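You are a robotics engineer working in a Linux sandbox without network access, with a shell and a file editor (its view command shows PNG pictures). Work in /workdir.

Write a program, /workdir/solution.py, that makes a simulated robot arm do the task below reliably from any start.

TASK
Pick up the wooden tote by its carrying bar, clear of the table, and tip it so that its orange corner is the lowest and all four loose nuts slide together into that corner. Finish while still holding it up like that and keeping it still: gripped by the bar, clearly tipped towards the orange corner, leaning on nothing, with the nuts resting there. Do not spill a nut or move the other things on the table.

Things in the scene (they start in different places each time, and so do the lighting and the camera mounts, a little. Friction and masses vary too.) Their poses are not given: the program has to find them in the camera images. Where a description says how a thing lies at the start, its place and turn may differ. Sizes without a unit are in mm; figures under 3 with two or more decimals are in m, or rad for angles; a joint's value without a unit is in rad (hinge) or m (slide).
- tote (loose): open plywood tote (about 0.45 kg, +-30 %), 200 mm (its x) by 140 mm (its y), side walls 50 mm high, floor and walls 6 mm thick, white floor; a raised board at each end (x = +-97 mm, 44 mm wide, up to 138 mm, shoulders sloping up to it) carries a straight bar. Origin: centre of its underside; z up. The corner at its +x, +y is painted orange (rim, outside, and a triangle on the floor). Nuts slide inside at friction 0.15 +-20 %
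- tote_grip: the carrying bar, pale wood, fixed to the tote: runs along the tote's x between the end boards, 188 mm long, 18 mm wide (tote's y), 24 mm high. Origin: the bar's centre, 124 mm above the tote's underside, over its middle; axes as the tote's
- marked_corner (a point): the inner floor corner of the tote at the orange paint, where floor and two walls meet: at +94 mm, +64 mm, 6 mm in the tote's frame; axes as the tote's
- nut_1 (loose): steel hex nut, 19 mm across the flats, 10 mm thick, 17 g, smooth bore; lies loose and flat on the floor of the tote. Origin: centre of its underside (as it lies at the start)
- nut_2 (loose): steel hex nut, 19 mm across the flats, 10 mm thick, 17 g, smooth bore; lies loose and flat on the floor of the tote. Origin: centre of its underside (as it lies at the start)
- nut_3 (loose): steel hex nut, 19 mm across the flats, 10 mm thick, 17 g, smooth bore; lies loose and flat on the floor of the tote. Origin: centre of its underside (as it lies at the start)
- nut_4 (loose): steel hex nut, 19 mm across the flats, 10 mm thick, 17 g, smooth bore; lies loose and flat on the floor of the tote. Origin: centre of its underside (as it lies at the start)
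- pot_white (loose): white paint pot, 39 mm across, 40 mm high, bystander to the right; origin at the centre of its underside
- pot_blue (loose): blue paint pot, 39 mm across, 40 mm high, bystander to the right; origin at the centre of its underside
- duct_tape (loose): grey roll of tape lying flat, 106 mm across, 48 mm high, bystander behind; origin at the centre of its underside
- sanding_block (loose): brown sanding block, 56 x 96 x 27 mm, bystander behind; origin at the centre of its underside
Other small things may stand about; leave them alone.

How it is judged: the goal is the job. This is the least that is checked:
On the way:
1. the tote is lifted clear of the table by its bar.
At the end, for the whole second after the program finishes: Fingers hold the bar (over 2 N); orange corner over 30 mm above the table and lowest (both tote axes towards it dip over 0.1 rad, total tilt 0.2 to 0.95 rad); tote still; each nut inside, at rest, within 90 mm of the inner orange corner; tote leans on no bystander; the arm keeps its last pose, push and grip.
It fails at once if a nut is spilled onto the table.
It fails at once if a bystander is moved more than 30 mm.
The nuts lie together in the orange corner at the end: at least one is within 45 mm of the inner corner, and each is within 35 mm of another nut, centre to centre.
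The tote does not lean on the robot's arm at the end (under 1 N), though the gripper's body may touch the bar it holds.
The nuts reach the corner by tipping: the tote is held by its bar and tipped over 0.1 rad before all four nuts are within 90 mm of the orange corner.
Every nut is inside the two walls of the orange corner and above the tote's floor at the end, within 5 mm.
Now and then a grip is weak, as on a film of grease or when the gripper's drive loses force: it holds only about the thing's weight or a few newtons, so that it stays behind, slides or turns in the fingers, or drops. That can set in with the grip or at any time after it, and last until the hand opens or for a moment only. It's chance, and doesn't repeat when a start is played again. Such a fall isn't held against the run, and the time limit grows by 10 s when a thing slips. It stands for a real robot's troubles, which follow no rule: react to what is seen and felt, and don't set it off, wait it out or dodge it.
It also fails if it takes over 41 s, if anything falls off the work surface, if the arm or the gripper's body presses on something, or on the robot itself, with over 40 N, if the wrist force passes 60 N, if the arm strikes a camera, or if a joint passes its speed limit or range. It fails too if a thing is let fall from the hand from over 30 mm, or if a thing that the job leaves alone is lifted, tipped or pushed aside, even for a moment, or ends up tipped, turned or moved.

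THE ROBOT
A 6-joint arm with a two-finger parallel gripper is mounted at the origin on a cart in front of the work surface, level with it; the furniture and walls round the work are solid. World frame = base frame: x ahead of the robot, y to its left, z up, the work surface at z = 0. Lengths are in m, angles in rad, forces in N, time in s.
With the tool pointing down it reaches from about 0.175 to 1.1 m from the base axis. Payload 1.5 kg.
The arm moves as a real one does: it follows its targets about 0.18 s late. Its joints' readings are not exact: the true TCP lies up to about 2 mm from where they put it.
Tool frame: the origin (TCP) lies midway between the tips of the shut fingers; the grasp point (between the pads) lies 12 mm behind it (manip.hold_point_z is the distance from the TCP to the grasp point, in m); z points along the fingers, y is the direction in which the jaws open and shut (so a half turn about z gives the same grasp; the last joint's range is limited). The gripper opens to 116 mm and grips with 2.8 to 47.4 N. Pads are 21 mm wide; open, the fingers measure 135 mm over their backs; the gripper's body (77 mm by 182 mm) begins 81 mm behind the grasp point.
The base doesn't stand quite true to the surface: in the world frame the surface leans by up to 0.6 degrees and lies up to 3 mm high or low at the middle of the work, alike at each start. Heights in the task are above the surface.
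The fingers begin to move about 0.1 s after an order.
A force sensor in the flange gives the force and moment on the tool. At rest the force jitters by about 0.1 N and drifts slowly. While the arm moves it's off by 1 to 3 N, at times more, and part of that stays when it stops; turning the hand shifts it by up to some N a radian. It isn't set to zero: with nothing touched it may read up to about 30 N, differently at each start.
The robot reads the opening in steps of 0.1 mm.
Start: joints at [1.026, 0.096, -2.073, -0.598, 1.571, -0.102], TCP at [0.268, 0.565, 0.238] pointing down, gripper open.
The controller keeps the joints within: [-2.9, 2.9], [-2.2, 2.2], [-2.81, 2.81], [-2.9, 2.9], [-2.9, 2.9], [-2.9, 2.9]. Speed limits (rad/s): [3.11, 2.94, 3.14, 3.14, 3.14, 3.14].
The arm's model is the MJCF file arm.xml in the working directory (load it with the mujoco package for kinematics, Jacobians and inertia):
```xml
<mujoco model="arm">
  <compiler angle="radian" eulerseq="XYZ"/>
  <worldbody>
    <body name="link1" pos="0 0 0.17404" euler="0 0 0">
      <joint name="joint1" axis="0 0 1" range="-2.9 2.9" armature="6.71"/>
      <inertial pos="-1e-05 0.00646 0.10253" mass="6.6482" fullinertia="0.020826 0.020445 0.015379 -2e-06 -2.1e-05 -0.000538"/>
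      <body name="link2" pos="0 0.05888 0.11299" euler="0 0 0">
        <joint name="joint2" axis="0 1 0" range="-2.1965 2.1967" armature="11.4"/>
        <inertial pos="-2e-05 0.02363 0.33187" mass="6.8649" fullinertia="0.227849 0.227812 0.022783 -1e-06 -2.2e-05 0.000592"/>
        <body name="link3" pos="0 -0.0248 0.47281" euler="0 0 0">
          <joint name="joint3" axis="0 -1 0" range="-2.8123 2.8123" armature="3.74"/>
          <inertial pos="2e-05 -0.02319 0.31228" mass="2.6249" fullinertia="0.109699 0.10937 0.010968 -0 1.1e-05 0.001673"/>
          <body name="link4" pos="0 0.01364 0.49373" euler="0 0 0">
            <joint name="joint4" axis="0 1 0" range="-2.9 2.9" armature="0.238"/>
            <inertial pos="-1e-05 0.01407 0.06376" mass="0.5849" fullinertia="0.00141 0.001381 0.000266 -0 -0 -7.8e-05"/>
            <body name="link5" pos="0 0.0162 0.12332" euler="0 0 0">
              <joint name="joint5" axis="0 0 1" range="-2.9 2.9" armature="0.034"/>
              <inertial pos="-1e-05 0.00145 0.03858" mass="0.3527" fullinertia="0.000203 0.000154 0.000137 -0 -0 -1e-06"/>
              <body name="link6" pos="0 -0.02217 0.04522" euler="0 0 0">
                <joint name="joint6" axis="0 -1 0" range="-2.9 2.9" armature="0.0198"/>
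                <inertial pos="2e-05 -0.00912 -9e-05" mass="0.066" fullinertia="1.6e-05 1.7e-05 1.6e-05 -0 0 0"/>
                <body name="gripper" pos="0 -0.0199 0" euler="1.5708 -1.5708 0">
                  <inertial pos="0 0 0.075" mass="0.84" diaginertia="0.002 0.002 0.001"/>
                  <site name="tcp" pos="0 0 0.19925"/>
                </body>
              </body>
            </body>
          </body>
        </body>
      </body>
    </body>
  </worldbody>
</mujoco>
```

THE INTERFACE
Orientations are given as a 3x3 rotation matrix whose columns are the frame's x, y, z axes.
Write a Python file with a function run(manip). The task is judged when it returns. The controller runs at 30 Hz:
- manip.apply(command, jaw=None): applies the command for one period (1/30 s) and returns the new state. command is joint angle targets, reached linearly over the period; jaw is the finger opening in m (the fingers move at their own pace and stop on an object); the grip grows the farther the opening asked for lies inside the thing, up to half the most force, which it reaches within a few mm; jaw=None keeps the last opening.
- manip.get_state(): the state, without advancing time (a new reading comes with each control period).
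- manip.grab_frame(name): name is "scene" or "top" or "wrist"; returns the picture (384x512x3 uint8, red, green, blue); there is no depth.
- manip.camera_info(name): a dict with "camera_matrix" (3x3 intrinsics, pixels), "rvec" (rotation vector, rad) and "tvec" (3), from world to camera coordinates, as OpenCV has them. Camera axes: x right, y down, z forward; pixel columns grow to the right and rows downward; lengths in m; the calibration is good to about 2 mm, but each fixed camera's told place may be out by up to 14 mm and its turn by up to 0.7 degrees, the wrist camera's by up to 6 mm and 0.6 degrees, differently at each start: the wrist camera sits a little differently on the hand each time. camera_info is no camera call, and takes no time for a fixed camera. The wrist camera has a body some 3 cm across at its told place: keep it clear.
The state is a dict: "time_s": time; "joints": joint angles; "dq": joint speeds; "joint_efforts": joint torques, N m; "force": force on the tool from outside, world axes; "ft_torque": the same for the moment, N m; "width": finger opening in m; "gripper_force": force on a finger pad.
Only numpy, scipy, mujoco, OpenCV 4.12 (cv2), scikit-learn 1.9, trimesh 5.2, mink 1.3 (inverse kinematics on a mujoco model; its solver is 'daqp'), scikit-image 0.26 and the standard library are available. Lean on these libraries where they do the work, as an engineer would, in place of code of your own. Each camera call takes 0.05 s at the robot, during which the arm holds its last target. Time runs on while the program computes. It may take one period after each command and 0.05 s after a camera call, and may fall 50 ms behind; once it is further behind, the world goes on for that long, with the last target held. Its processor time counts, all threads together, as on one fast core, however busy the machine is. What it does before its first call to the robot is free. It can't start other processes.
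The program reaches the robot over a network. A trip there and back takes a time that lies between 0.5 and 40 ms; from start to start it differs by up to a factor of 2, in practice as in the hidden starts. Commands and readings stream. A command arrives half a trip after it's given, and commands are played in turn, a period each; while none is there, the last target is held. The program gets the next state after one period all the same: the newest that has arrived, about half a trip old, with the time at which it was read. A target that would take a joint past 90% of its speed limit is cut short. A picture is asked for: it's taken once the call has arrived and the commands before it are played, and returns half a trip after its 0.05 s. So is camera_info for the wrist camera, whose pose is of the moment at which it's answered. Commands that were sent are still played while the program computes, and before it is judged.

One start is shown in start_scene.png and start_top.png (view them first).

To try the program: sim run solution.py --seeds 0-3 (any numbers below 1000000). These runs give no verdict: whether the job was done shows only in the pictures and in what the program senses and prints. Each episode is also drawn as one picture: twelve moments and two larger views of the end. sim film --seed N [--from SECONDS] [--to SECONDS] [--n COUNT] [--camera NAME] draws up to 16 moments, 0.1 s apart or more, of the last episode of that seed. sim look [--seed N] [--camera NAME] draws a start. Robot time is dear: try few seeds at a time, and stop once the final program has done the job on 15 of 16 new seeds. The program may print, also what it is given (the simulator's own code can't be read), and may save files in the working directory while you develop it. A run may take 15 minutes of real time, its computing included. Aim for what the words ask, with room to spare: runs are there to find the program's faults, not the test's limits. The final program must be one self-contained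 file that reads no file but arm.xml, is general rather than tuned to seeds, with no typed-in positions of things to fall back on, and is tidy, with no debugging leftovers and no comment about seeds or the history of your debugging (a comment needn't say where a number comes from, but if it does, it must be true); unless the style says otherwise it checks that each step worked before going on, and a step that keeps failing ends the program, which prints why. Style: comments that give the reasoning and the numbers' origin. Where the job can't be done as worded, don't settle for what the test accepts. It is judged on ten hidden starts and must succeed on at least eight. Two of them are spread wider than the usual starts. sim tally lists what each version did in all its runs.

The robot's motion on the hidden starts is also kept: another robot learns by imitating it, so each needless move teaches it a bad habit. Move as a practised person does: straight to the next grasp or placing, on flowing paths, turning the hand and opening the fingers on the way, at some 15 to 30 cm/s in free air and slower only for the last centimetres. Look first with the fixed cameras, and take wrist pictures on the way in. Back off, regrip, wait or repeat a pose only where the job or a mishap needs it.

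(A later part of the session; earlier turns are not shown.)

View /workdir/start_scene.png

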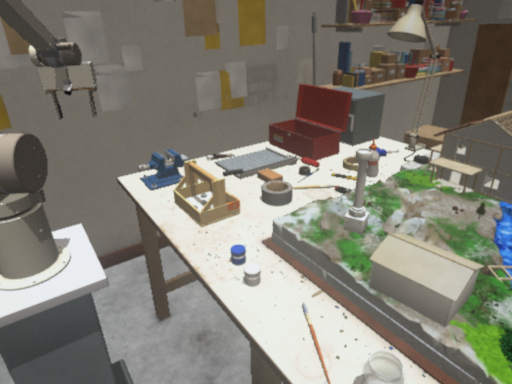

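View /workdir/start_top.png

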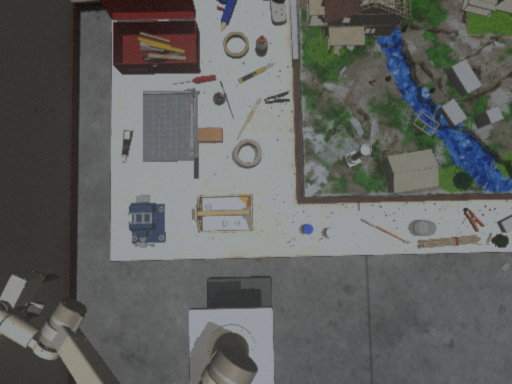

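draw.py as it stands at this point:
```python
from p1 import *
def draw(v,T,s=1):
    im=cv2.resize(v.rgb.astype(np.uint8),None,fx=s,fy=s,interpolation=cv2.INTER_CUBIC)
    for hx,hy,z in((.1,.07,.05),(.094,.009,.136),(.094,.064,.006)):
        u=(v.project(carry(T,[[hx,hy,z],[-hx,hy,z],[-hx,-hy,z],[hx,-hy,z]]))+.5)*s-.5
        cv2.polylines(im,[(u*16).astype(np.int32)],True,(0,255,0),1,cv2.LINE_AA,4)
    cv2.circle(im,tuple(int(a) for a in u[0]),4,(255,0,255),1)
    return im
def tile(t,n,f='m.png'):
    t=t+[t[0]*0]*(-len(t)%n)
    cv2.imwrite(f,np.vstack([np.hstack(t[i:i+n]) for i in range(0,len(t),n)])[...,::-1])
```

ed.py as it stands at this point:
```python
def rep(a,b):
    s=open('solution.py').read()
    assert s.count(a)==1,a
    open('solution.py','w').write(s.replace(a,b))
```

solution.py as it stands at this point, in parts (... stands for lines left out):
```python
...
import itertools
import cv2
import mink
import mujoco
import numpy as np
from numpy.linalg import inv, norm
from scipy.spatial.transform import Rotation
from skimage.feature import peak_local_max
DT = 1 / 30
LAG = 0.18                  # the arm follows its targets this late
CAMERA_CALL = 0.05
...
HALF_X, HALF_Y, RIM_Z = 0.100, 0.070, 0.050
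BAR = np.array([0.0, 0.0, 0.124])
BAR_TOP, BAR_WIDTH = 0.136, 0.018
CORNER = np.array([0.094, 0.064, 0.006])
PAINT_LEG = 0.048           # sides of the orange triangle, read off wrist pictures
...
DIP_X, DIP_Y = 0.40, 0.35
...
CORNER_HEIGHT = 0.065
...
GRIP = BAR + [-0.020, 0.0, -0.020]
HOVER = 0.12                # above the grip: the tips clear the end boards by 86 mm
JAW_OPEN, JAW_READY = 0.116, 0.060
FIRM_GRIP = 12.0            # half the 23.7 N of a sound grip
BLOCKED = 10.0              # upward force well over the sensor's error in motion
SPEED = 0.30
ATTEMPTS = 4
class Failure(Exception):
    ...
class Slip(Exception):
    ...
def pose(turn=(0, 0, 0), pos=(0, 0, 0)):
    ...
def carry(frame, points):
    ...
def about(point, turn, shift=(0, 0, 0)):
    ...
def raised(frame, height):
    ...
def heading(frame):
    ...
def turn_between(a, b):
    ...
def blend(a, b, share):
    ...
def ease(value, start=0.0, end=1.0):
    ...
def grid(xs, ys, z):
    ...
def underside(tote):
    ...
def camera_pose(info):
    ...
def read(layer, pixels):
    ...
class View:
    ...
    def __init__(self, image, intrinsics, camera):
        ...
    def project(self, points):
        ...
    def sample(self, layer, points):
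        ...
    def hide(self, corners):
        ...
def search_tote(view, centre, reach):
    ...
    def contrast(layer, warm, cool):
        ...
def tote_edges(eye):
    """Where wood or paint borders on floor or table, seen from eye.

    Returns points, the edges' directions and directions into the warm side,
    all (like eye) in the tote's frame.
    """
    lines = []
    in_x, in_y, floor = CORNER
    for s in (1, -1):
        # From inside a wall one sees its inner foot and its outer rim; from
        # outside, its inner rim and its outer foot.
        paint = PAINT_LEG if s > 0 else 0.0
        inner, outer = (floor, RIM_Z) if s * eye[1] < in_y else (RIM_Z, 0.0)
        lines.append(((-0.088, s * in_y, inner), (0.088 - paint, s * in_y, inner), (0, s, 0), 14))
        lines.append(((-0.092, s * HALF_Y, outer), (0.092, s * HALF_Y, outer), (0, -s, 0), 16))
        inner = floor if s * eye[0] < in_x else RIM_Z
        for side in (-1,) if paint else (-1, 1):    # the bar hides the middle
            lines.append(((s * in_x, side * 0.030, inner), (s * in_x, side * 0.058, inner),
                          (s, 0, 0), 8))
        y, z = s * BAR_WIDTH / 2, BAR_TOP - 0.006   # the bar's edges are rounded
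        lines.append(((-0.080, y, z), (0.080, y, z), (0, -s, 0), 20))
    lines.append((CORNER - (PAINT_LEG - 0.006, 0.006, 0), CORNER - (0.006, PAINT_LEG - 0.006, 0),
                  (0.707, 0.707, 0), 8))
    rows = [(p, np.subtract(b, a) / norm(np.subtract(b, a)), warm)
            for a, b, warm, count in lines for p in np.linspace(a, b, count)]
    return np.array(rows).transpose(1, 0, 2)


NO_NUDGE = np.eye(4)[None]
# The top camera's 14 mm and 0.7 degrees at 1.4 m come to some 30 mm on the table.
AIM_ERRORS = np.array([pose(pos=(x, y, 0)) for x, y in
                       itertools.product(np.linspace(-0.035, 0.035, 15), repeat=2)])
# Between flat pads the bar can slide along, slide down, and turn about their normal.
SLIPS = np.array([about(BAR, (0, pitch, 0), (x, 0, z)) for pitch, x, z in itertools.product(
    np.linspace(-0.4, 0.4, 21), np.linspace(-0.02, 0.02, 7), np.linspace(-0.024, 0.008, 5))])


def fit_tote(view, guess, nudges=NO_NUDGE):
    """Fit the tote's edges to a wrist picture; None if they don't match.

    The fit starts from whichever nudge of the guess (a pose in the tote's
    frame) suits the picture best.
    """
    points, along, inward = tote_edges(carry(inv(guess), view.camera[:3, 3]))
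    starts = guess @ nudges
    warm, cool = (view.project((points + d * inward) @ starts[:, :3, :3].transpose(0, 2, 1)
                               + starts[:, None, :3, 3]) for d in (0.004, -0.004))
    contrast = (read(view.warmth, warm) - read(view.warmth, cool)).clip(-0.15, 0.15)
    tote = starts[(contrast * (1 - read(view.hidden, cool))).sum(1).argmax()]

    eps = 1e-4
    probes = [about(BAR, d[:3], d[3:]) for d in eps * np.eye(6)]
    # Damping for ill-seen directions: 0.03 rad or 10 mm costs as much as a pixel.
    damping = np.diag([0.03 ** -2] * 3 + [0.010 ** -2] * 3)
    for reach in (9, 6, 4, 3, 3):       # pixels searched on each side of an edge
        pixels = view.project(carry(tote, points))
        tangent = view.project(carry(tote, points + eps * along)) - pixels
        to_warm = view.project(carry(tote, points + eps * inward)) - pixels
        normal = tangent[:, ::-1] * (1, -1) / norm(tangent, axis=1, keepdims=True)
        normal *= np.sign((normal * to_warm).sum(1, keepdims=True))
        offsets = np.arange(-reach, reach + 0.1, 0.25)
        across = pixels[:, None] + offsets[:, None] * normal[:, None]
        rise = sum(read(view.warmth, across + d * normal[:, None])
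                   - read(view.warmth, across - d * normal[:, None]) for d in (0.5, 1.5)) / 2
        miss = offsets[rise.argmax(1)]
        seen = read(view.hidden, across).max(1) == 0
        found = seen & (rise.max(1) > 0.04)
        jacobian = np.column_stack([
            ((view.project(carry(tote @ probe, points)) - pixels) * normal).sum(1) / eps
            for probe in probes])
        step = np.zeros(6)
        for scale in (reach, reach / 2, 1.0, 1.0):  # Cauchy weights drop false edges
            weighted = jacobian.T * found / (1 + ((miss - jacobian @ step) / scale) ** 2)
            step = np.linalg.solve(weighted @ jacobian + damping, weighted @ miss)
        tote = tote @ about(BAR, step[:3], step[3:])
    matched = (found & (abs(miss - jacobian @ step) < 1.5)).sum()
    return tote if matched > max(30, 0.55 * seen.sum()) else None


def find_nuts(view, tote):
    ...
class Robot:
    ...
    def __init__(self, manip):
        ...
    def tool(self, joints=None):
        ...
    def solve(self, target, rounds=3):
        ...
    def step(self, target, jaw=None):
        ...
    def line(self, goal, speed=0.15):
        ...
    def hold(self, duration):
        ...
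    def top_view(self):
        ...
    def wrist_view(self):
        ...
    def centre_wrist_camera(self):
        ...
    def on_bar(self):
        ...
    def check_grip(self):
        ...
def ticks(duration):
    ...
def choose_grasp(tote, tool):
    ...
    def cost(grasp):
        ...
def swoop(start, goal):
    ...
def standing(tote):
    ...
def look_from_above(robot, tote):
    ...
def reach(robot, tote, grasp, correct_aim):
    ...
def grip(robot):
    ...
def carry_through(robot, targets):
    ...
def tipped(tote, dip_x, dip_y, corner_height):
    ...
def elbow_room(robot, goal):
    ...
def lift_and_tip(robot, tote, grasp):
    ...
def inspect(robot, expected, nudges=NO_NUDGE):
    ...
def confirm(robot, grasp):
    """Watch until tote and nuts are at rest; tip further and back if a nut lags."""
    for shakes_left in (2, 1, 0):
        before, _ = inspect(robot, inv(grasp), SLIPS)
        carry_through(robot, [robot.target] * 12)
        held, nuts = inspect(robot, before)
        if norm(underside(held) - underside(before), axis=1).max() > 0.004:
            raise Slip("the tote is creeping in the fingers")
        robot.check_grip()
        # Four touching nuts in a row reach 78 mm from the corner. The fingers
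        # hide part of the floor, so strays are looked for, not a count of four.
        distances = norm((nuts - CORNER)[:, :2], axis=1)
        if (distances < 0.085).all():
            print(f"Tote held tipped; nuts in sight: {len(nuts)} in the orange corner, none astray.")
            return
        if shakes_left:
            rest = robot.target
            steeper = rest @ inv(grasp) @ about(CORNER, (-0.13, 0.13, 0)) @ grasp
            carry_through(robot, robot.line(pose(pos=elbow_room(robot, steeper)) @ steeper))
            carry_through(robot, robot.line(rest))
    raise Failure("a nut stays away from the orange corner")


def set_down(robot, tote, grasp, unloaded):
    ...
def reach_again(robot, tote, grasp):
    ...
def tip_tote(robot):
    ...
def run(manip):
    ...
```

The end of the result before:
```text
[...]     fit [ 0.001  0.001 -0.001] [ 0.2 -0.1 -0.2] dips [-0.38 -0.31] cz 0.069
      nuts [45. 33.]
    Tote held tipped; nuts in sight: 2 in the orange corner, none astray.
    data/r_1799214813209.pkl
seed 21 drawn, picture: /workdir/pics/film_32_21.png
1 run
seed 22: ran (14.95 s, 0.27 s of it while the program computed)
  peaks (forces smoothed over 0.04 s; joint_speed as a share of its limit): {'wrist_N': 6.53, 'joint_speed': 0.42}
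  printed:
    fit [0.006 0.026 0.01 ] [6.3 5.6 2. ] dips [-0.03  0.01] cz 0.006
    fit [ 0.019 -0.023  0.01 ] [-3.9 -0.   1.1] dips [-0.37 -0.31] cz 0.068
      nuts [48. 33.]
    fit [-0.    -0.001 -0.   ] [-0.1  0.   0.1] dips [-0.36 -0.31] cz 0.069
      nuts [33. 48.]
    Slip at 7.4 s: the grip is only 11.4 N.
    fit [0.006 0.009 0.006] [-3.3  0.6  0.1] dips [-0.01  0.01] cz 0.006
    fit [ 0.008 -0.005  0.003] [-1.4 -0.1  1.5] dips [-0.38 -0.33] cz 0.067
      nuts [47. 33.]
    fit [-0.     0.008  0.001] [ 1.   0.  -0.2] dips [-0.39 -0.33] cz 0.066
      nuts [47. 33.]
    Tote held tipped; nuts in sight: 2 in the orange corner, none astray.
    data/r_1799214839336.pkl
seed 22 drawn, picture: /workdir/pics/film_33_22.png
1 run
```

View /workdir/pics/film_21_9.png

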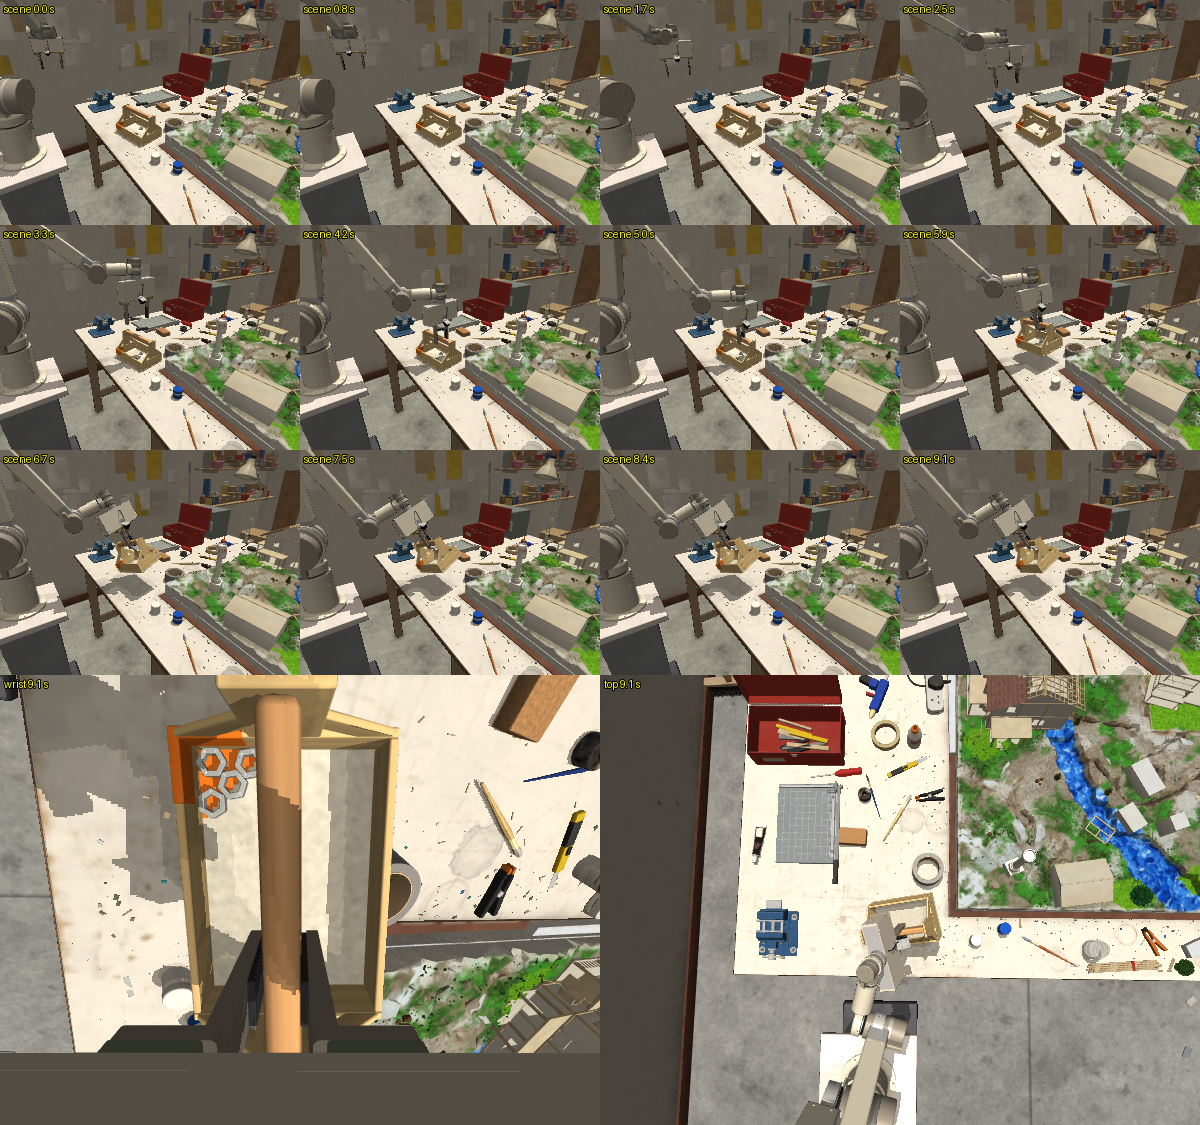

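```bash
cd /workdir; cat > t8.py <<'E'
from draw import draw,tile
from solution import *
import pickle
np.set_printoptions(precision=3,suppress=True,linewidth=200)
c=mink.Configuration(mujoco.MjModel.from_xml_path('arm.xml'))
def fk(q):c.update(q);return c.get_transform_frame_to_world('tcp','site').as_matrix()
d=pickle.load(open('data/r_1799214793776.pkl','rb'));L=d['L']
for a,s in zip(L[:-3:3],L[3::3]):
    if s['time_s']<10:print('%.2f'%s['time_s'],fk(s['joints'])[:3,3],'v %.2f'%(norm((fk(s['joints'])-fk(a['joints']))[:3,3])/(s['time_s']-a['time_s'])),'dq %.2f'%abs(s['dq']).max(),(s['force']-L[0]['force']).round(1),'%.4f %.1f'%(s['width'],s['gripper_force']))
t=[]
for F in d['F']:
    v=View(F['im'],F['K'],F['C']);v.rgb=F['im'];t.append(draw(v,F['T'],3)[200:1000,380:1050])
tile(t[1:],3)
E
python t8.py
```

View /workdir/m.png

```text
0.60 [0.268 0.564 0.238] v 0.00 dq 0.00 [ 0.3 -0.   0.2] 0.1161 0.0
0.70 [0.268 0.564 0.239] v 0.02 dq 0.08 [0.  0.7 0.5] 0.1161 0.0
0.80 [0.272 0.558 0.241] v 0.08 dq 0.20 [-0.5  1.1  0.3] 0.1161 0.0
0.90 [0.278 0.541 0.239] v 0.18 dq 0.35 [-0.5  0.6  0.1] 0.1161 0.0
1.00 [0.286 0.517 0.238] v 0.25 dq 0.53 [0.3 1.  1.1] 0.1161 0.0
1.10 [0.297 0.491 0.238] v 0.28 dq 0.67 [0.6 0.9 0.8] 0.1161 0.0
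1.20 [0.307 0.464 0.237] v 0.30 dq 0.78 [-1.   1.5  1. ] 0.1161 0.0
1.30 [0.319 0.436 0.237] v 0.30 dq 0.87 [-0.1  0.3  0. ] 0.1161 0.0
1.40 [0.33  0.408 0.237] v 0.30 dq 0.96 [-0.2 -0.2  0.5] 0.1161 0.0
1.50 [0.341 0.381 0.237] v 0.30 dq 1.02 [-0.8 -0.3  0.3] 0.1161 0.0
1.60 [0.353 0.353 0.236] v 0.30 dq 1.08 [-1.2 -0.2  0.4] 0.1161 0.0
1.70 [0.363 0.325 0.236] v 0.30 dq 1.12 [-0.9  0.6  0.2] 0.1161 0.0
1.80 [0.374 0.297 0.235] v 0.30 dq 1.15 [-0.8  1.2 -0.3] 0.1161 0.0
1.90 [0.385 0.269 0.235] v 0.30 dq 1.16 [-0.8  1.2 -0.3] 0.1161 0.0
2.00 [0.396 0.241 0.234] v 0.30 dq 1.16 [-1.9 -0.2  0.9] 0.1161 0.0
2.10 [0.407 0.213 0.233] v 0.30 dq 1.15 [-1.2  0.1  0.6] 0.1161 0.0
2.20 [0.418 0.185 0.233] v 0.30 dq 1.11 [-2.1 -1.2  0.8] 0.1161 0.0
2.30 [0.429 0.157 0.232] v 0.30 dq 1.06 [-1.8 -1.3  0.5] 0.1161 0.0
2.40 [0.438 0.128 0.232] v 0.30 dq 0.99 [-2.8 -0.2  0.7] 0.1161 0.0
2.50 [0.445 0.1   0.228] v 0.29 dq 0.91 [-2.7 -1.2  0.1] 0.1161 0.0
2.60 [0.454 0.072 0.226] v 0.29 dq 0.81 [-2.7 -1.5  0.4] 0.1161 0.0
2.70 [0.465 0.045 0.226] v 0.29 dq 0.68 [-1.6 -0.9  0.9] 0.1161 0.0
2.80 [0.475 0.019 0.226] v 0.28 dq 0.56 [-2.2 -0.1  0.7] 0.1161 0.0
2.90 [ 0.485 -0.005  0.225] v 0.26 dq 0.47 [-1.3 -0.9  0.9] 0.1161 0.0
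3.00 [ 0.494 -0.028  0.224] v 0.25 dq 0.40 [-2.  -1.4  0.9] 0.1161 0.0
3.17 [ 0.506 -0.058  0.215] v 0.20 dq 0.26 [-2.3 -1.5  0.1] 0.1161 0.0
3.27 [ 0.512 -0.068  0.208] v 0.14 dq 0.34 [-1.9 -1.7  1.1] 0.1088 0.0
3.37 [ 0.518 -0.076  0.196] v 0.16 dq 0.43 [-2.7 -1.2  1.1] 0.0965 0.0
3.47 [ 0.523 -0.081  0.18 ] v 0.17 dq 0.42 [-2.2 -2.1  0.3] 0.0835 0.0
3.57 [ 0.528 -0.083  0.166] v 0.15 dq 0.40 [-2.2 -2.2  0.4] 0.0704 0.0
3.67 [ 0.532 -0.084  0.155] v 0.12 dq 0.36 [-1.9 -1.9  0.9] 0.0615 0.0
3.77 [ 0.533 -0.084  0.144] v 0.12 dq 0.31 [-2.2 -1.   1.1] 0.0602 0.0
3.87 [ 0.533 -0.084  0.133] v 0.11 dq 0.27 [-2.4 -1.6  0.8] 0.0600 0.0
3.97 [ 0.531 -0.084  0.123] v 0.10 dq 0.21 [-1.7 -1.1  0.2] 0.0600 0.0
4.07 [ 0.53  -0.084  0.115] v 0.08 dq 0.16 [-1.7 -1.4  0.4] 0.0600 0.0
4.17 [ 0.53  -0.084  0.109] v 0.05 dq 0.10 [-1.9 -1.9  0.1] 0.0600 0.0
4.27 [ 0.53  -0.084  0.106] v 0.03 dq 0.06 [-2.  -1.5  0.5] 0.0600 0.0
4.37 [ 0.53  -0.084  0.105] v 0.01 dq 0.02 [-2.2 -1.3  0.8] 0.0591 0.0
4.47 [ 0.53  -0.084  0.105] v 0.00 dq 0.01 [-2.1 -1.6  0.9] 0.0489 0.0
4.57 [ 0.53  -0.084  0.105] v 0.00 dq 0.00 [-2.3 -1.4  0.6] 0.0362 0.0
4.67 [ 0.53  -0.084  0.104] v 0.00 dq 0.00 [-2.2 -1.5  0.6] 0.0232 0.0
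4.77 [ 0.53  -0.084  0.104] v 0.00 dq 0.01 [-2.8  0.1  2.5] 0.0179 23.7
4.87 [ 0.53  -0.084  0.104] v 0.00 dq 0.00 [-2.   0.3  3.1] 0.0179 23.7
4.97 [ 0.53  -0.084  0.104] v 0.00 dq 0.00 [-1.9  0.2  3. ] 0.0179 23.7
5.07 [ 0.529 -0.084  0.104] v 0.01 dq 0.18 [-1.4 -1.5 -4.8] 0.0179 23.7
5.17 [ 0.526 -0.083  0.108] v 0.05 dq 0.26 [-1.8 -0.8 -6.6] 0.0179 23.7
5.27 [ 0.524 -0.082  0.118] v 0.10 dq 0.32 [-2.3 -1.  -6.2] 0.0179 23.7
5.37 [ 0.524 -0.083  0.13 ] v 0.12 dq 0.40 [-2.6 -2.4 -5.7] 0.0179 23.7
5.47 [ 0.525 -0.083  0.143] v 0.13 dq 0.53 [-3.1 -1.  -5.1] 0.0179 23.7
5.57 [ 0.526 -0.084  0.154] v 0.12 dq 0.61 [-2.5 -1.1 -5.1] 0.0179 23.7
5.67 [ 0.528 -0.086  0.164] v 0.10 dq 0.64 [-2.7 -1.1 -4.5] 0.0179 23.7
5.77 [ 0.531 -0.088  0.171] v 0.08 dq 0.69 [-2.4 -1.3 -4.7] 0.0179 23.7
5.87 [ 0.534 -0.09   0.179] v 0.09 dq 0.73 [-2.1 -1.7 -4.3] 0.0179 23.7
5.97 [ 0.537 -0.092  0.185] v 0.08 dq 0.77 [-2.2 -1.4 -4.3] 0.0179 23.7
6.07 [ 0.541 -0.095  0.191] v 0.07 dq 0.77 [-1.9 -1.8 -4.5] 0.0179 23.7
6.17 [ 0.544 -0.097  0.196] v 0.07 dq 0.75 [-1.4 -1.6 -4.1] 0.0180 10.2
6.27 [ 0.548 -0.1    0.2  ] v 0.06 dq 0.71 [-1.7 -1.4 -3.9] 0.0180 9.8
6.37 [ 0.552 -0.102  0.205] v 0.06 dq 0.35 [-1.7 -1.6 -3.4] 0.0180 9.8
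6.47 [ 0.554 -0.104  0.205] v 0.03 dq 0.22 [-1.5 -2.2 -4.5] 0.0180 10.0
6.57 [ 0.556 -0.105  0.199] v 0.07 dq 0.92 [-0.2 -3.6 -4.1] 0.0180 10.4
6.67 [ 0.551 -0.103  0.186] v 0.14 dq 1.26 [-1.1 -2.  -3.7] 0.0180 10.3
6.77 [ 0.544 -0.098  0.171] v 0.17 dq 1.42 [-2.2 -1.7 -4. ] 0.0180 10.2
6.87 [ 0.537 -0.093  0.157] v 0.17 dq 1.31 [-2.5 -1.5 -4.5] 0.0180 10.2
6.97 [ 0.531 -0.089  0.146] v 0.14 dq 0.89 [-3.  -1.9 -5.5] 0.0180 10.0
7.07 [ 0.527 -0.087  0.14 ] v 0.07 dq 0.37 [-2.6 -1.7 -5.8] 0.0180 9.7
7.17 [ 0.528 -0.087  0.14 ] v 0.01 dq 0.19 [-2.4 -1.4 -5. ] 0.0180 9.8
7.27 [ 0.531 -0.086  0.14 ] v 0.03 dq 0.12 [-2.1 -1.4 -5.1] 0.0180 9.8
7.37 [ 0.531 -0.086  0.137] v 0.03 dq 0.10 [-2.1 -1.7 -4.8] 0.0180 9.8
7.47 [ 0.53  -0.085  0.132] v 0.05 dq 0.12 [-2.  -0.8 -4.8] 0.0180 9.8
7.57 [ 0.53  -0.084  0.127] v 0.05 dq 0.13 [-2.2 -1.7 -5.6] 0.0180 9.8
7.67 [ 0.53  -0.084  0.123] v 0.05 dq 0.13 [-2.  -1.4 -5.2] 0.0180 9.8
7.77 [ 0.53  -0.084  0.118] v 0.04 dq 0.12 [-2.5 -1.1 -4.9] 0.0180 9.8
7.87 [ 0.53  -0.084  0.114] v 0.04 dq 0.11 [-1.8 -1.1 -5.4] 0.0180 9.8
7.97 [ 0.53  -0.084  0.111] v 0.03 dq 0.11 [-2.7 -1.4 -3. ] 0.0180 9.8
8.07 [ 0.53  -0.084  0.108] v 0.03 dq 0.06 [-2.5 -0.7 -2.4] 0.0180 9.8
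8.17 [ 0.53  -0.084  0.106] v 0.02 dq 0.04 [-1.9 -0.7 -2.5] 0.0180 9.8
8.27 [ 0.53  -0.084  0.105] v 0.01 dq 0.03 [-2.4 -1.5  0.1] 0.0189 0.0
8.37 [ 0.53  -0.084  0.105] v 0.00 dq 0.00 [-2.4 -1.6  0.2] 0.0290 0.0
8.47 [ 0.53  -0.084  0.105] v 0.00 dq 0.00 [-2.7 -1.6  0.3] 0.0418 0.0
8.57 [ 0.53  -0.084  0.105] v 0.00 dq 0.00 [-2.9 -1.5  0.2] 0.0547 0.0
8.72 [ 0.53  -0.084  0.105] v 0.00 dq 0.01 [-2.9 -1.2  0.3] 0.0598 0.0
8.82 [ 0.53  -0.084  0.104] v 0.01 dq 0.02 [-2.2 -1.8  0.6] 0.0600 0.0
8.93 [ 0.529 -0.081  0.103] v 0.03 dq 0.06 [-2.8 -1.7  0.4] 0.0600 0.0
9.03 [ 0.528 -0.078  0.102] v 0.03 dq 0.03 [-2.1 -1.6  0.4] 0.0564 0.0
9.12 [ 0.527 -0.077  0.102] v 0.01 dq 0.01 [-2.  -1.5  0.1] 0.0447 0.0
9.22 [ 0.528 -0.077  0.102] v 0.00 dq 0.00 [-2.1 -1.8  0.4] 0.0319 0.0
9.32 [ 0.528 -0.077  0.102] v 0.00 dq 0.01 [-2.3 -1.6  0.4] 0.0188 0.0
9.43 [ 0.527 -0.076  0.102] v 0.00 dq 0.01 [-1.9 -2.  -3.8] 0.0177 23.7
9.53 [ 0.527 -0.076  0.103] v 0.00 dq 0.01 [-2.2 -1.8 -4.5] 0.0177 23.7
9.62 [ 0.528 -0.077  0.104] v 0.02 dq 0.06 [-2.2 -2.  -5.6] 0.0177 23.7
9.72 [ 0.527 -0.076  0.108] v 0.04 dq 0.22 [-1.8 -2.  -5.4] 0.0177 23.7
9.82 [ 0.525 -0.076  0.114] v 0.07 dq 0.27 [-2.4 -1.1 -5.6] 0.0177 23.7
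9.93 [ 0.524 -0.075  0.124] v 0.10 dq 0.34 [-2.6 -2.2 -6. ] 0.0179 23.7
```

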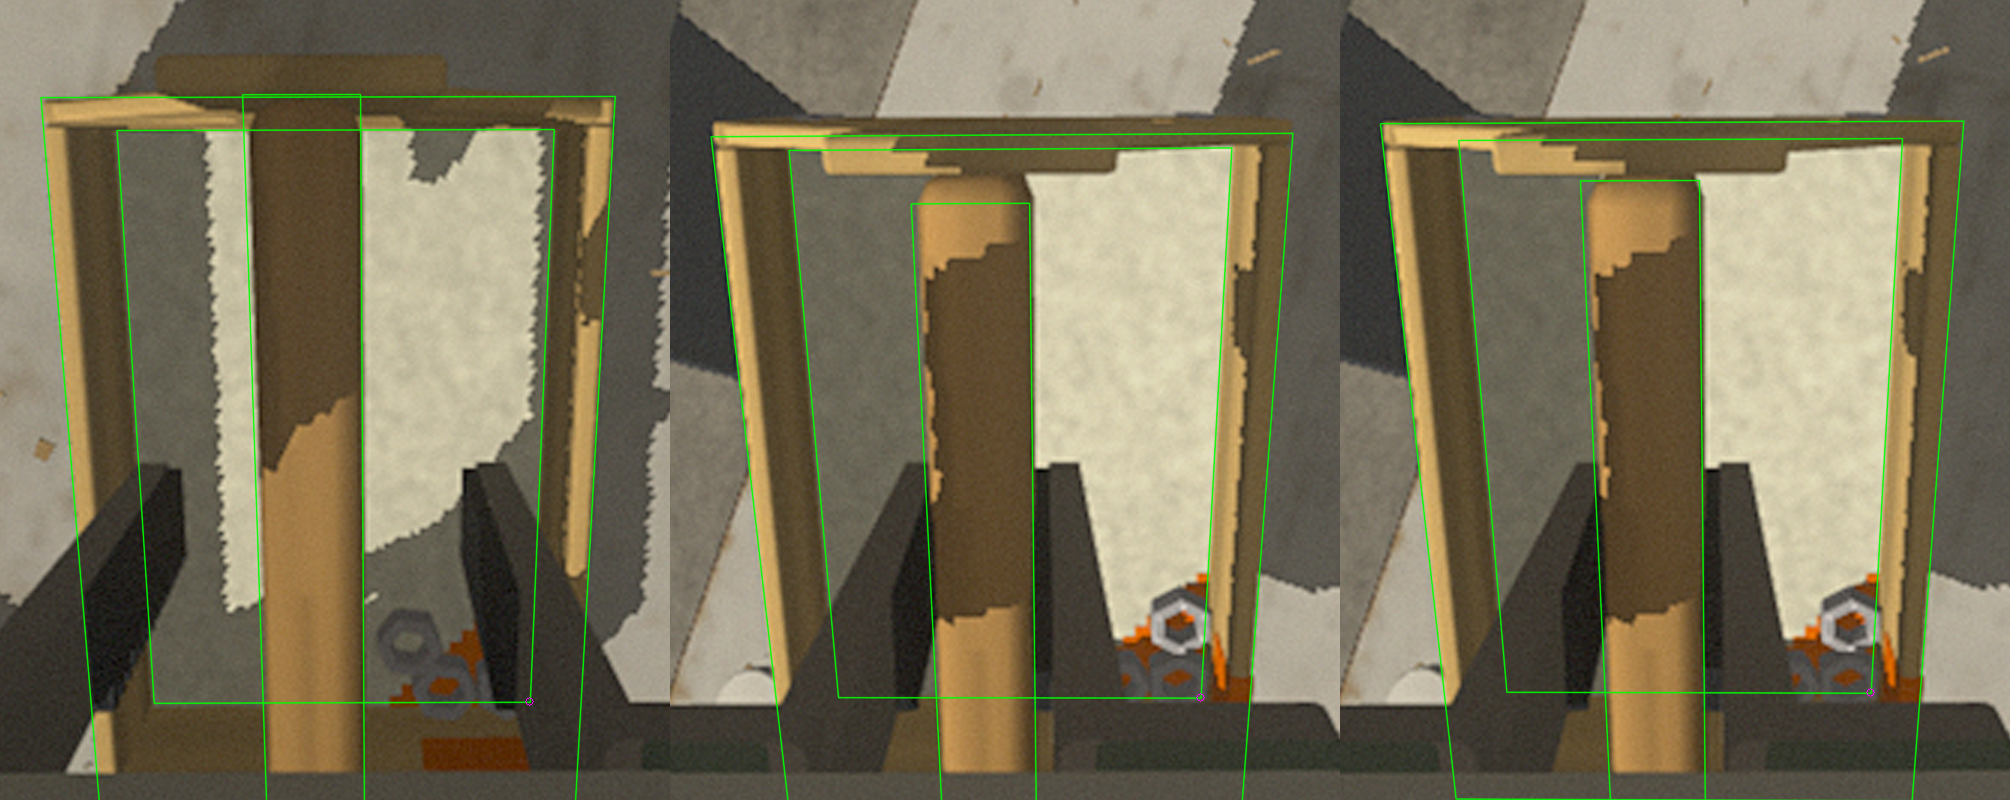

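```bash
cd /workdir; python - <<'E'
from ed import rep
rep('''        pixels = view.project(carry(tote, points))
        tangent''','''        points, along, inward = tote_edges(carry(inv(tote), view.camera[:3, 3]))
        pixels = view.project(carry(tote, points))
        tangent''')
rep('''    rows = [(p, np.subtract(b, a) / norm(np.subtract(b, a)), warm)
            for a, b, warm, count in lines for p in np.linspace(a, b, count)]
''','''    rows = []
    for start, end, warm, count in lines:
        along = np.subtract(end, start) / norm(np.subtract(end, start))
        rows += [(point, along, warm) for point in np.linspace(start, end, count)]
''')
E
cat > t9.py <<'E'
from solution import *
import pickle,glob,time
cv2.setNumThreads(1)
def V(F):
    v=View(F['im'],F['K'],F['C']);v.hidden=np.float32(F['hid']);return v
for f in sorted(glob.glob('data/r_*')):
    F=pickle.load(open(f,'rb'))['F'];a,b=F[-2:];t0=time.process_time()
    T0=fit_tote(V(F[0]),F[0]['g'],AIM_ERRORS);t1=time.process_time()
    e=[]
    for _ in range(15):
        u=np.random.uniform(-1,1,3);T=fit_tote(V(F[0]),standing(T0)@pose((0,0,.08*u[0]),(.033*u[1],.033*u[2],0)),AIM_ERRORS)
        e.append([99]*3 if T is None else abs(carry(inv(T0)@T,BAR)-BAR)*1000)
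    A=inv(a['C'])@fit_tote(V(a),a['g'],SLIPS);B=inv(b['C'])@fit_tote(V(b),b['C']@A)
    print('creep %.1f'%(1000*norm(underside(A)-underside(B),axis=1).max()),'aim spread',np.max(e,0).round(1),'%.3f'%(t1-t0))
E
python t9.py
(cat solution.py wrap.txt; echo "_T0,_T1,_JAW,_LIE=65,9999,0.0184,1"; cat inj.txt; echo "_M.get_state=lambda s:dict(s.m.get_state(),gripper_force=23.)") > fault5.py; sim run fault5.py --seeds 23-24
```

```text
creep 0.6 aim spread [0.2 0.  0.1] 0.046
creep 0.1 aim spread [0.6 0.1 0.2] 0.011
creep 0.6 aim spread [0.1 0.  0.2] 0.010
creep 0.7 aim spread [0.2 0.1 0.1] 0.011
creep 0.1 aim spread [0.1 0.  0.3] 0.010
creep 0.4 aim spread [0.1 0.  0.3] 0.010
creep 0.4 aim spread [0.2 0.  0.2] 0.010
creep 0.4 aim spread [0.1 0.  0.1] 0.010
creep 0.2 aim spread [0.1 0.  0.2] 0.011
creep 0.6 aim spread [0.2 0.  0.1] 0.010
creep 0.5 aim spread [99. 99. 99.] 0.011
creep 0.1 aim spread [0.2 0.1 0.2] 0.011
creep 0.6 aim spread [0.3 0.  0.2] 0.010
creep 0.3 aim spread [0.2 0.1 0.3] 0.010
creep 0.1 aim spread [0.6 0.2 0.4] 0.011
creep 0.4 aim spread [0.1 0.  0.1] 0.009
creep 0.4 aim spread [0.2 0.1 0.2] 0.011
creep 0.9 aim spread [0.1 0.1 0.2] 0.011
seed 23: ran (8.92 s, 0.32 s of it while the program computed)
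  peaks (forces smoothed over 0.04 s; joint_speed as a share of its limit): {'wrist_N': 7.54, 'joint_speed': 0.21}
  printed:
    fit [ 0.015 -0.012  0.043] [-1.  -6.6 10.5] dips [0.01 0.01] cz 0.019
    fit [ 0.041 -0.018  0.013] [ 4.   0.7 -0.5] dips [-0.37 -0.29] cz 0.064
      nuts [43.]
    fit [ 0.003  0.013 -0.008] [ 0.3 -0.3 -0.3] dips [-0.38 -0.29] cz 0.064
      nuts [43.]
    Tote held tipped; nuts in sight: 1 in the orange corner, none astray.
    data/r_1799214890007.pkl
seed 24: ran (8.78 s, 0.33 s of it while the program computed)
  peaks (forces smoothed over 0.04 s; joint_speed as a share of its limit): {'wrist_N': 7.1, 'joint_speed': 0.44}
  printed:
    fit [-0.003  0.008 -0.033] [24.1  3.8  2.1] dips [-0.01 -0.  ] cz 0.007
    fit [0.037 0.002 0.014] [-0.1  0.7 -4.8] dips [-0.39 -0.3 ] cz 0.061
      nuts []
    fit [0.001 0.001 0.   ] [ 0.3 -0.1 -0.2] dips [-0.39 -0.3 ] cz 0.061
      nuts [33.]
    Tote held tipped; nuts in sight: 1 in the orange corner, none astray.
    data/r_1799214891410.pkl
seed 23 drawn, picture: /workdir/pics/film_35_23.png
seed 24 drawn, picture: /workdir/pics/film_35_24.png
2 run
```

```bash
cd /workdir; python - <<'E'
from ed import rep
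rep('''come to some 30 mm on the table.
AIM_ERRORS = np.array([pose(pos=(x, y, 0)) for x, y in
                       itertools.product(np.linspace(-0.035, 0.035, 15), repeat=2)])''','''come to some 30 mm on the table,
# and search_tote turns in steps of 5 degrees.
AIM_ERRORS = np.array([pose((0, 0, yaw), (x, y, 0)) for yaw in (-0.06, 0, 0.06) for x, y in
                       itertools.product(np.linspace(-0.035, 0.035, 15), repeat=2)])''')
rep("Watch until tote and nuts are at rest; tip further and back if a nut lags.","Check that the tote sits still in the hand; tip further and back if a nut lags.")
E
python t9.py | awk '{print}' | sort | tail -18; grep -c 99 <(python t9.py); sim run solution.py --seeds 100-115
```

```text
creep 0.1 aim spread [0.4 0.1 0.3] 0.017
creep 0.1 aim spread [0.6 0.2 0.4] 0.018
creep 0.2 aim spread [0.1 0.  0.2] 0.017
creep 0.3 aim spread [0.2 0.  0.2] 0.017
creep 0.3 aim spread [0.2 0.1 0.2] 0.017
creep 0.4 aim spread [0.1 0.  0.1] 0.017
creep 0.4 aim spread [0.1 0.  0.2] 0.015
creep 0.4 aim spread [0.1 0.  0.3] 0.017
creep 0.4 aim spread [0.1 0.1 0.2] 0.017
creep 0.4 aim spread [0.2 0.1 0.1] 0.017
creep 0.5 aim spread [17.1  0.1  0.6] 0.017
creep 0.6 aim spread [0.1 0.  0.1] 0.016
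creep 0.6 aim spread [0.1 0.  0.1] 0.018
creep 0.6 aim spread [0.1 0.  0.2] 0.020
creep 0.6 aim spread [0.3 0.  0.2] 0.018
creep 0.7 aim spread [0.3 0.1 0.1] 0.018
creep 0.9 aim spread [0.2 0.1 0.1] 0.017
creep 2.7 aim spread [0.1 0.  0.1] 0.016
1
seed 100: ran (8.99 s, 0.3 s of it while the program computed)
  peaks (forces smoothed over 0.04 s; joint_speed as a share of its limit): {'wrist_N': 6.86, 'joint_speed': 0.32}
  printed:
    Tote held tipped; nuts in sight: 4 in the orange corner, none astray.
seed 101: ran (8.77 s, 0.31 s of it while the program computed)
  peaks (forces smoothed over 0.04 s; joint_speed as a share of its limit): {'wrist_N': 7.11, 'joint_speed': 0.2}
  printed:
    Tote held tipped; nuts in sight: 1 in the orange corner, none astray.
seed 102: ran (8.6 s, 0.33 s of it while the program computed)
  peaks (forces smoothed over 0.04 s; joint_speed as a share of its limit): {'wrist_N': 6.11, 'joint_speed': 0.31}
  printed:
    Tote held tipped; nuts in sight: 3 in the orange corner, none astray.
seed 103: ran (8.8 s, 0.36 s of it while the program computed)
  peaks (forces smoothed over 0.04 s; joint_speed as a share of its limit): {'wrist_N': 5.45, 'joint_speed': 0.35}
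  printed:
    Tote held tipped; nuts in sight: 1 in the orange corner, none astray.
seed 104: ran (8.69 s, 0.28 s of it while the program computed)
  peaks (forces smoothed over 0.04 s; joint_speed as a share of its limit): {'wrist_N': 5.92, 'joint_speed': 0.35}
  printed:
    Tote held tipped; nuts in sight: 4 in the orange corner, none astray.
seed 105: ran (9.07 s, 0.3 s of it while the program computed)
  peaks (forces smoothed over 0.04 s; joint_speed as a share of its limit): {'wrist_N': 5.44, 'joint_speed': 0.21}
  printed:
    Tote held tipped; nuts in sight: 1 in the orange corner, none astray.
seed 106: ran (8.96 s, 0.33 s of it while the program computed)
  peaks (forces smoothed over 0.04 s; joint_speed as a share of its limit): {'wrist_N': 6.98, 'joint_speed': 0.28}
  printed:
    Tote held tipped; nuts in sight: 4 in the orange corner, none astray.
seed 107: ran (8.97 s, 0.31 s of it while the program computed)
  peaks (forces smoothed over 0.04 s; joint_speed as a share of its limit): {'wrist_N': 6.27, 'joint_speed': 0.22}
  printed:
    Tote held tipped; nuts in sight: 4 in the orange corner, none astray.
seed 108: ran (9.07 s, 0.31 s of it while the program computed)
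  peaks (forces smoothed over 0.04 s; joint_speed as a share of its limit): {'wrist_N': 6.81, 'joint_speed': 0.28}
  printed:
    Tote held tipped; nuts in sight: 1 in the orange corner, none astray.
seed 109: ran (8.48 s, 0.33 s of it while the program computed)
  peaks (forces smoothed over 0.04 s; joint_speed as a share of its limit): {'wrist_N': 6.33, 'joint_speed': 0.32}
  printed:
    Tote held tipped; nuts in sight: 1 in the orange corner, none astray.
seed 110: ran (9.02 s, 0.31 s of it while the program computed)
  peaks (forces smoothed over 0.04 s; joint_speed as a share of its limit): {'wrist_N': 5.88, 'joint_speed': 0.33}
  printed:
    Tote held tipped; nuts in sight: 4 in the orange corner, none astray.
seed 111: ran (8.75 s, 0.33 s of it while the program computed)
  peaks (forces smoothed over 0.04 s; joint_speed as a share of its limit): {'wrist_N': 5.68, 'joint_speed': 0.24}
  printed:
    Tote held tipped; nuts in sight: 4 in the orange corner, none astray.
seed 112: ran (8.47 s, 0.29 s of it while the program computed)
  peaks (forces smoothed over 0.04 s; joint_speed as a share of its limit): {'wrist_N': 6.76, 'joint_speed': 0.21}
  printed:
    Tote held tipped; nuts in sight: 1 in the orange corner, none astray.
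seed 113: ran (8.93 s, 0.32 s of it while the program computed)
  peaks (forces smoothed over 0.04 s; joint_speed as a share of its limit): {'wrist_N': 6.54, 'joint_speed': 0.19}
  printed:
    Tote held tipped; nuts in sight: 1 in the orange corner, none astray.
seed 114: ran (8.92 s, 0.32 s of it while the program computed)
  peaks (forces smoothed over 0.04 s; joint_speed as a share of its limit): {'wrist_N': 6.76, 'joint_speed': 0.24}
  printed:
    Tote held tipped; nuts in sight: 3 in the orange corner, none astray.
seed 115: ran (8.6 s, 0.31 s of it while the program computed)
  peaks (forces smoothed over 0.04 s; joint_speed as a share of its limit): {'wrist_N': 4.66, 'joint_speed': 0.24}
  printed:
    Tote held tipped; nuts in sight: 4 in the orange corner, none astray.
seed 100 drawn, picture: /workdir/pics/film_51_100.png
seed 101 drawn, picture: /workdir/pics/film_51_101.png
seed 102 drawn, picture: /workdir/pics/film_51_102.png
seed 103 drawn, picture: /workdir/pics/film_51_103.png
seed 104 drawn, picture: /workdir/pics/film_51_104.png
seed 105 drawn, picture: /workdir/pics/film_51_105.png
seed 106 drawn, picture: /workdir/pics/film_51_106.png
seed 107 drawn, picture: /workdir/pics/film_51_107.png
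seed 108 drawn, picture: /workdir/pics/film_51_108.png
seed 109 drawn, picture: /workdir/pics/film_51_109.png
seed 110 drawn, picture: /workdir/pics/film_51_110.png
seed 111 drawn, picture: /workdir/pics/film_51_111.png
seed 112 drawn, picture: /workdir/pics/film_51_112.png
seed 113 drawn, picture: /workdir/pics/film_51_113.png
seed 114 drawn, picture: /workdir/pics/film_51_114.png
seed 115 drawn, picture: /workdir/pics/film_51_115.png
16 run
```

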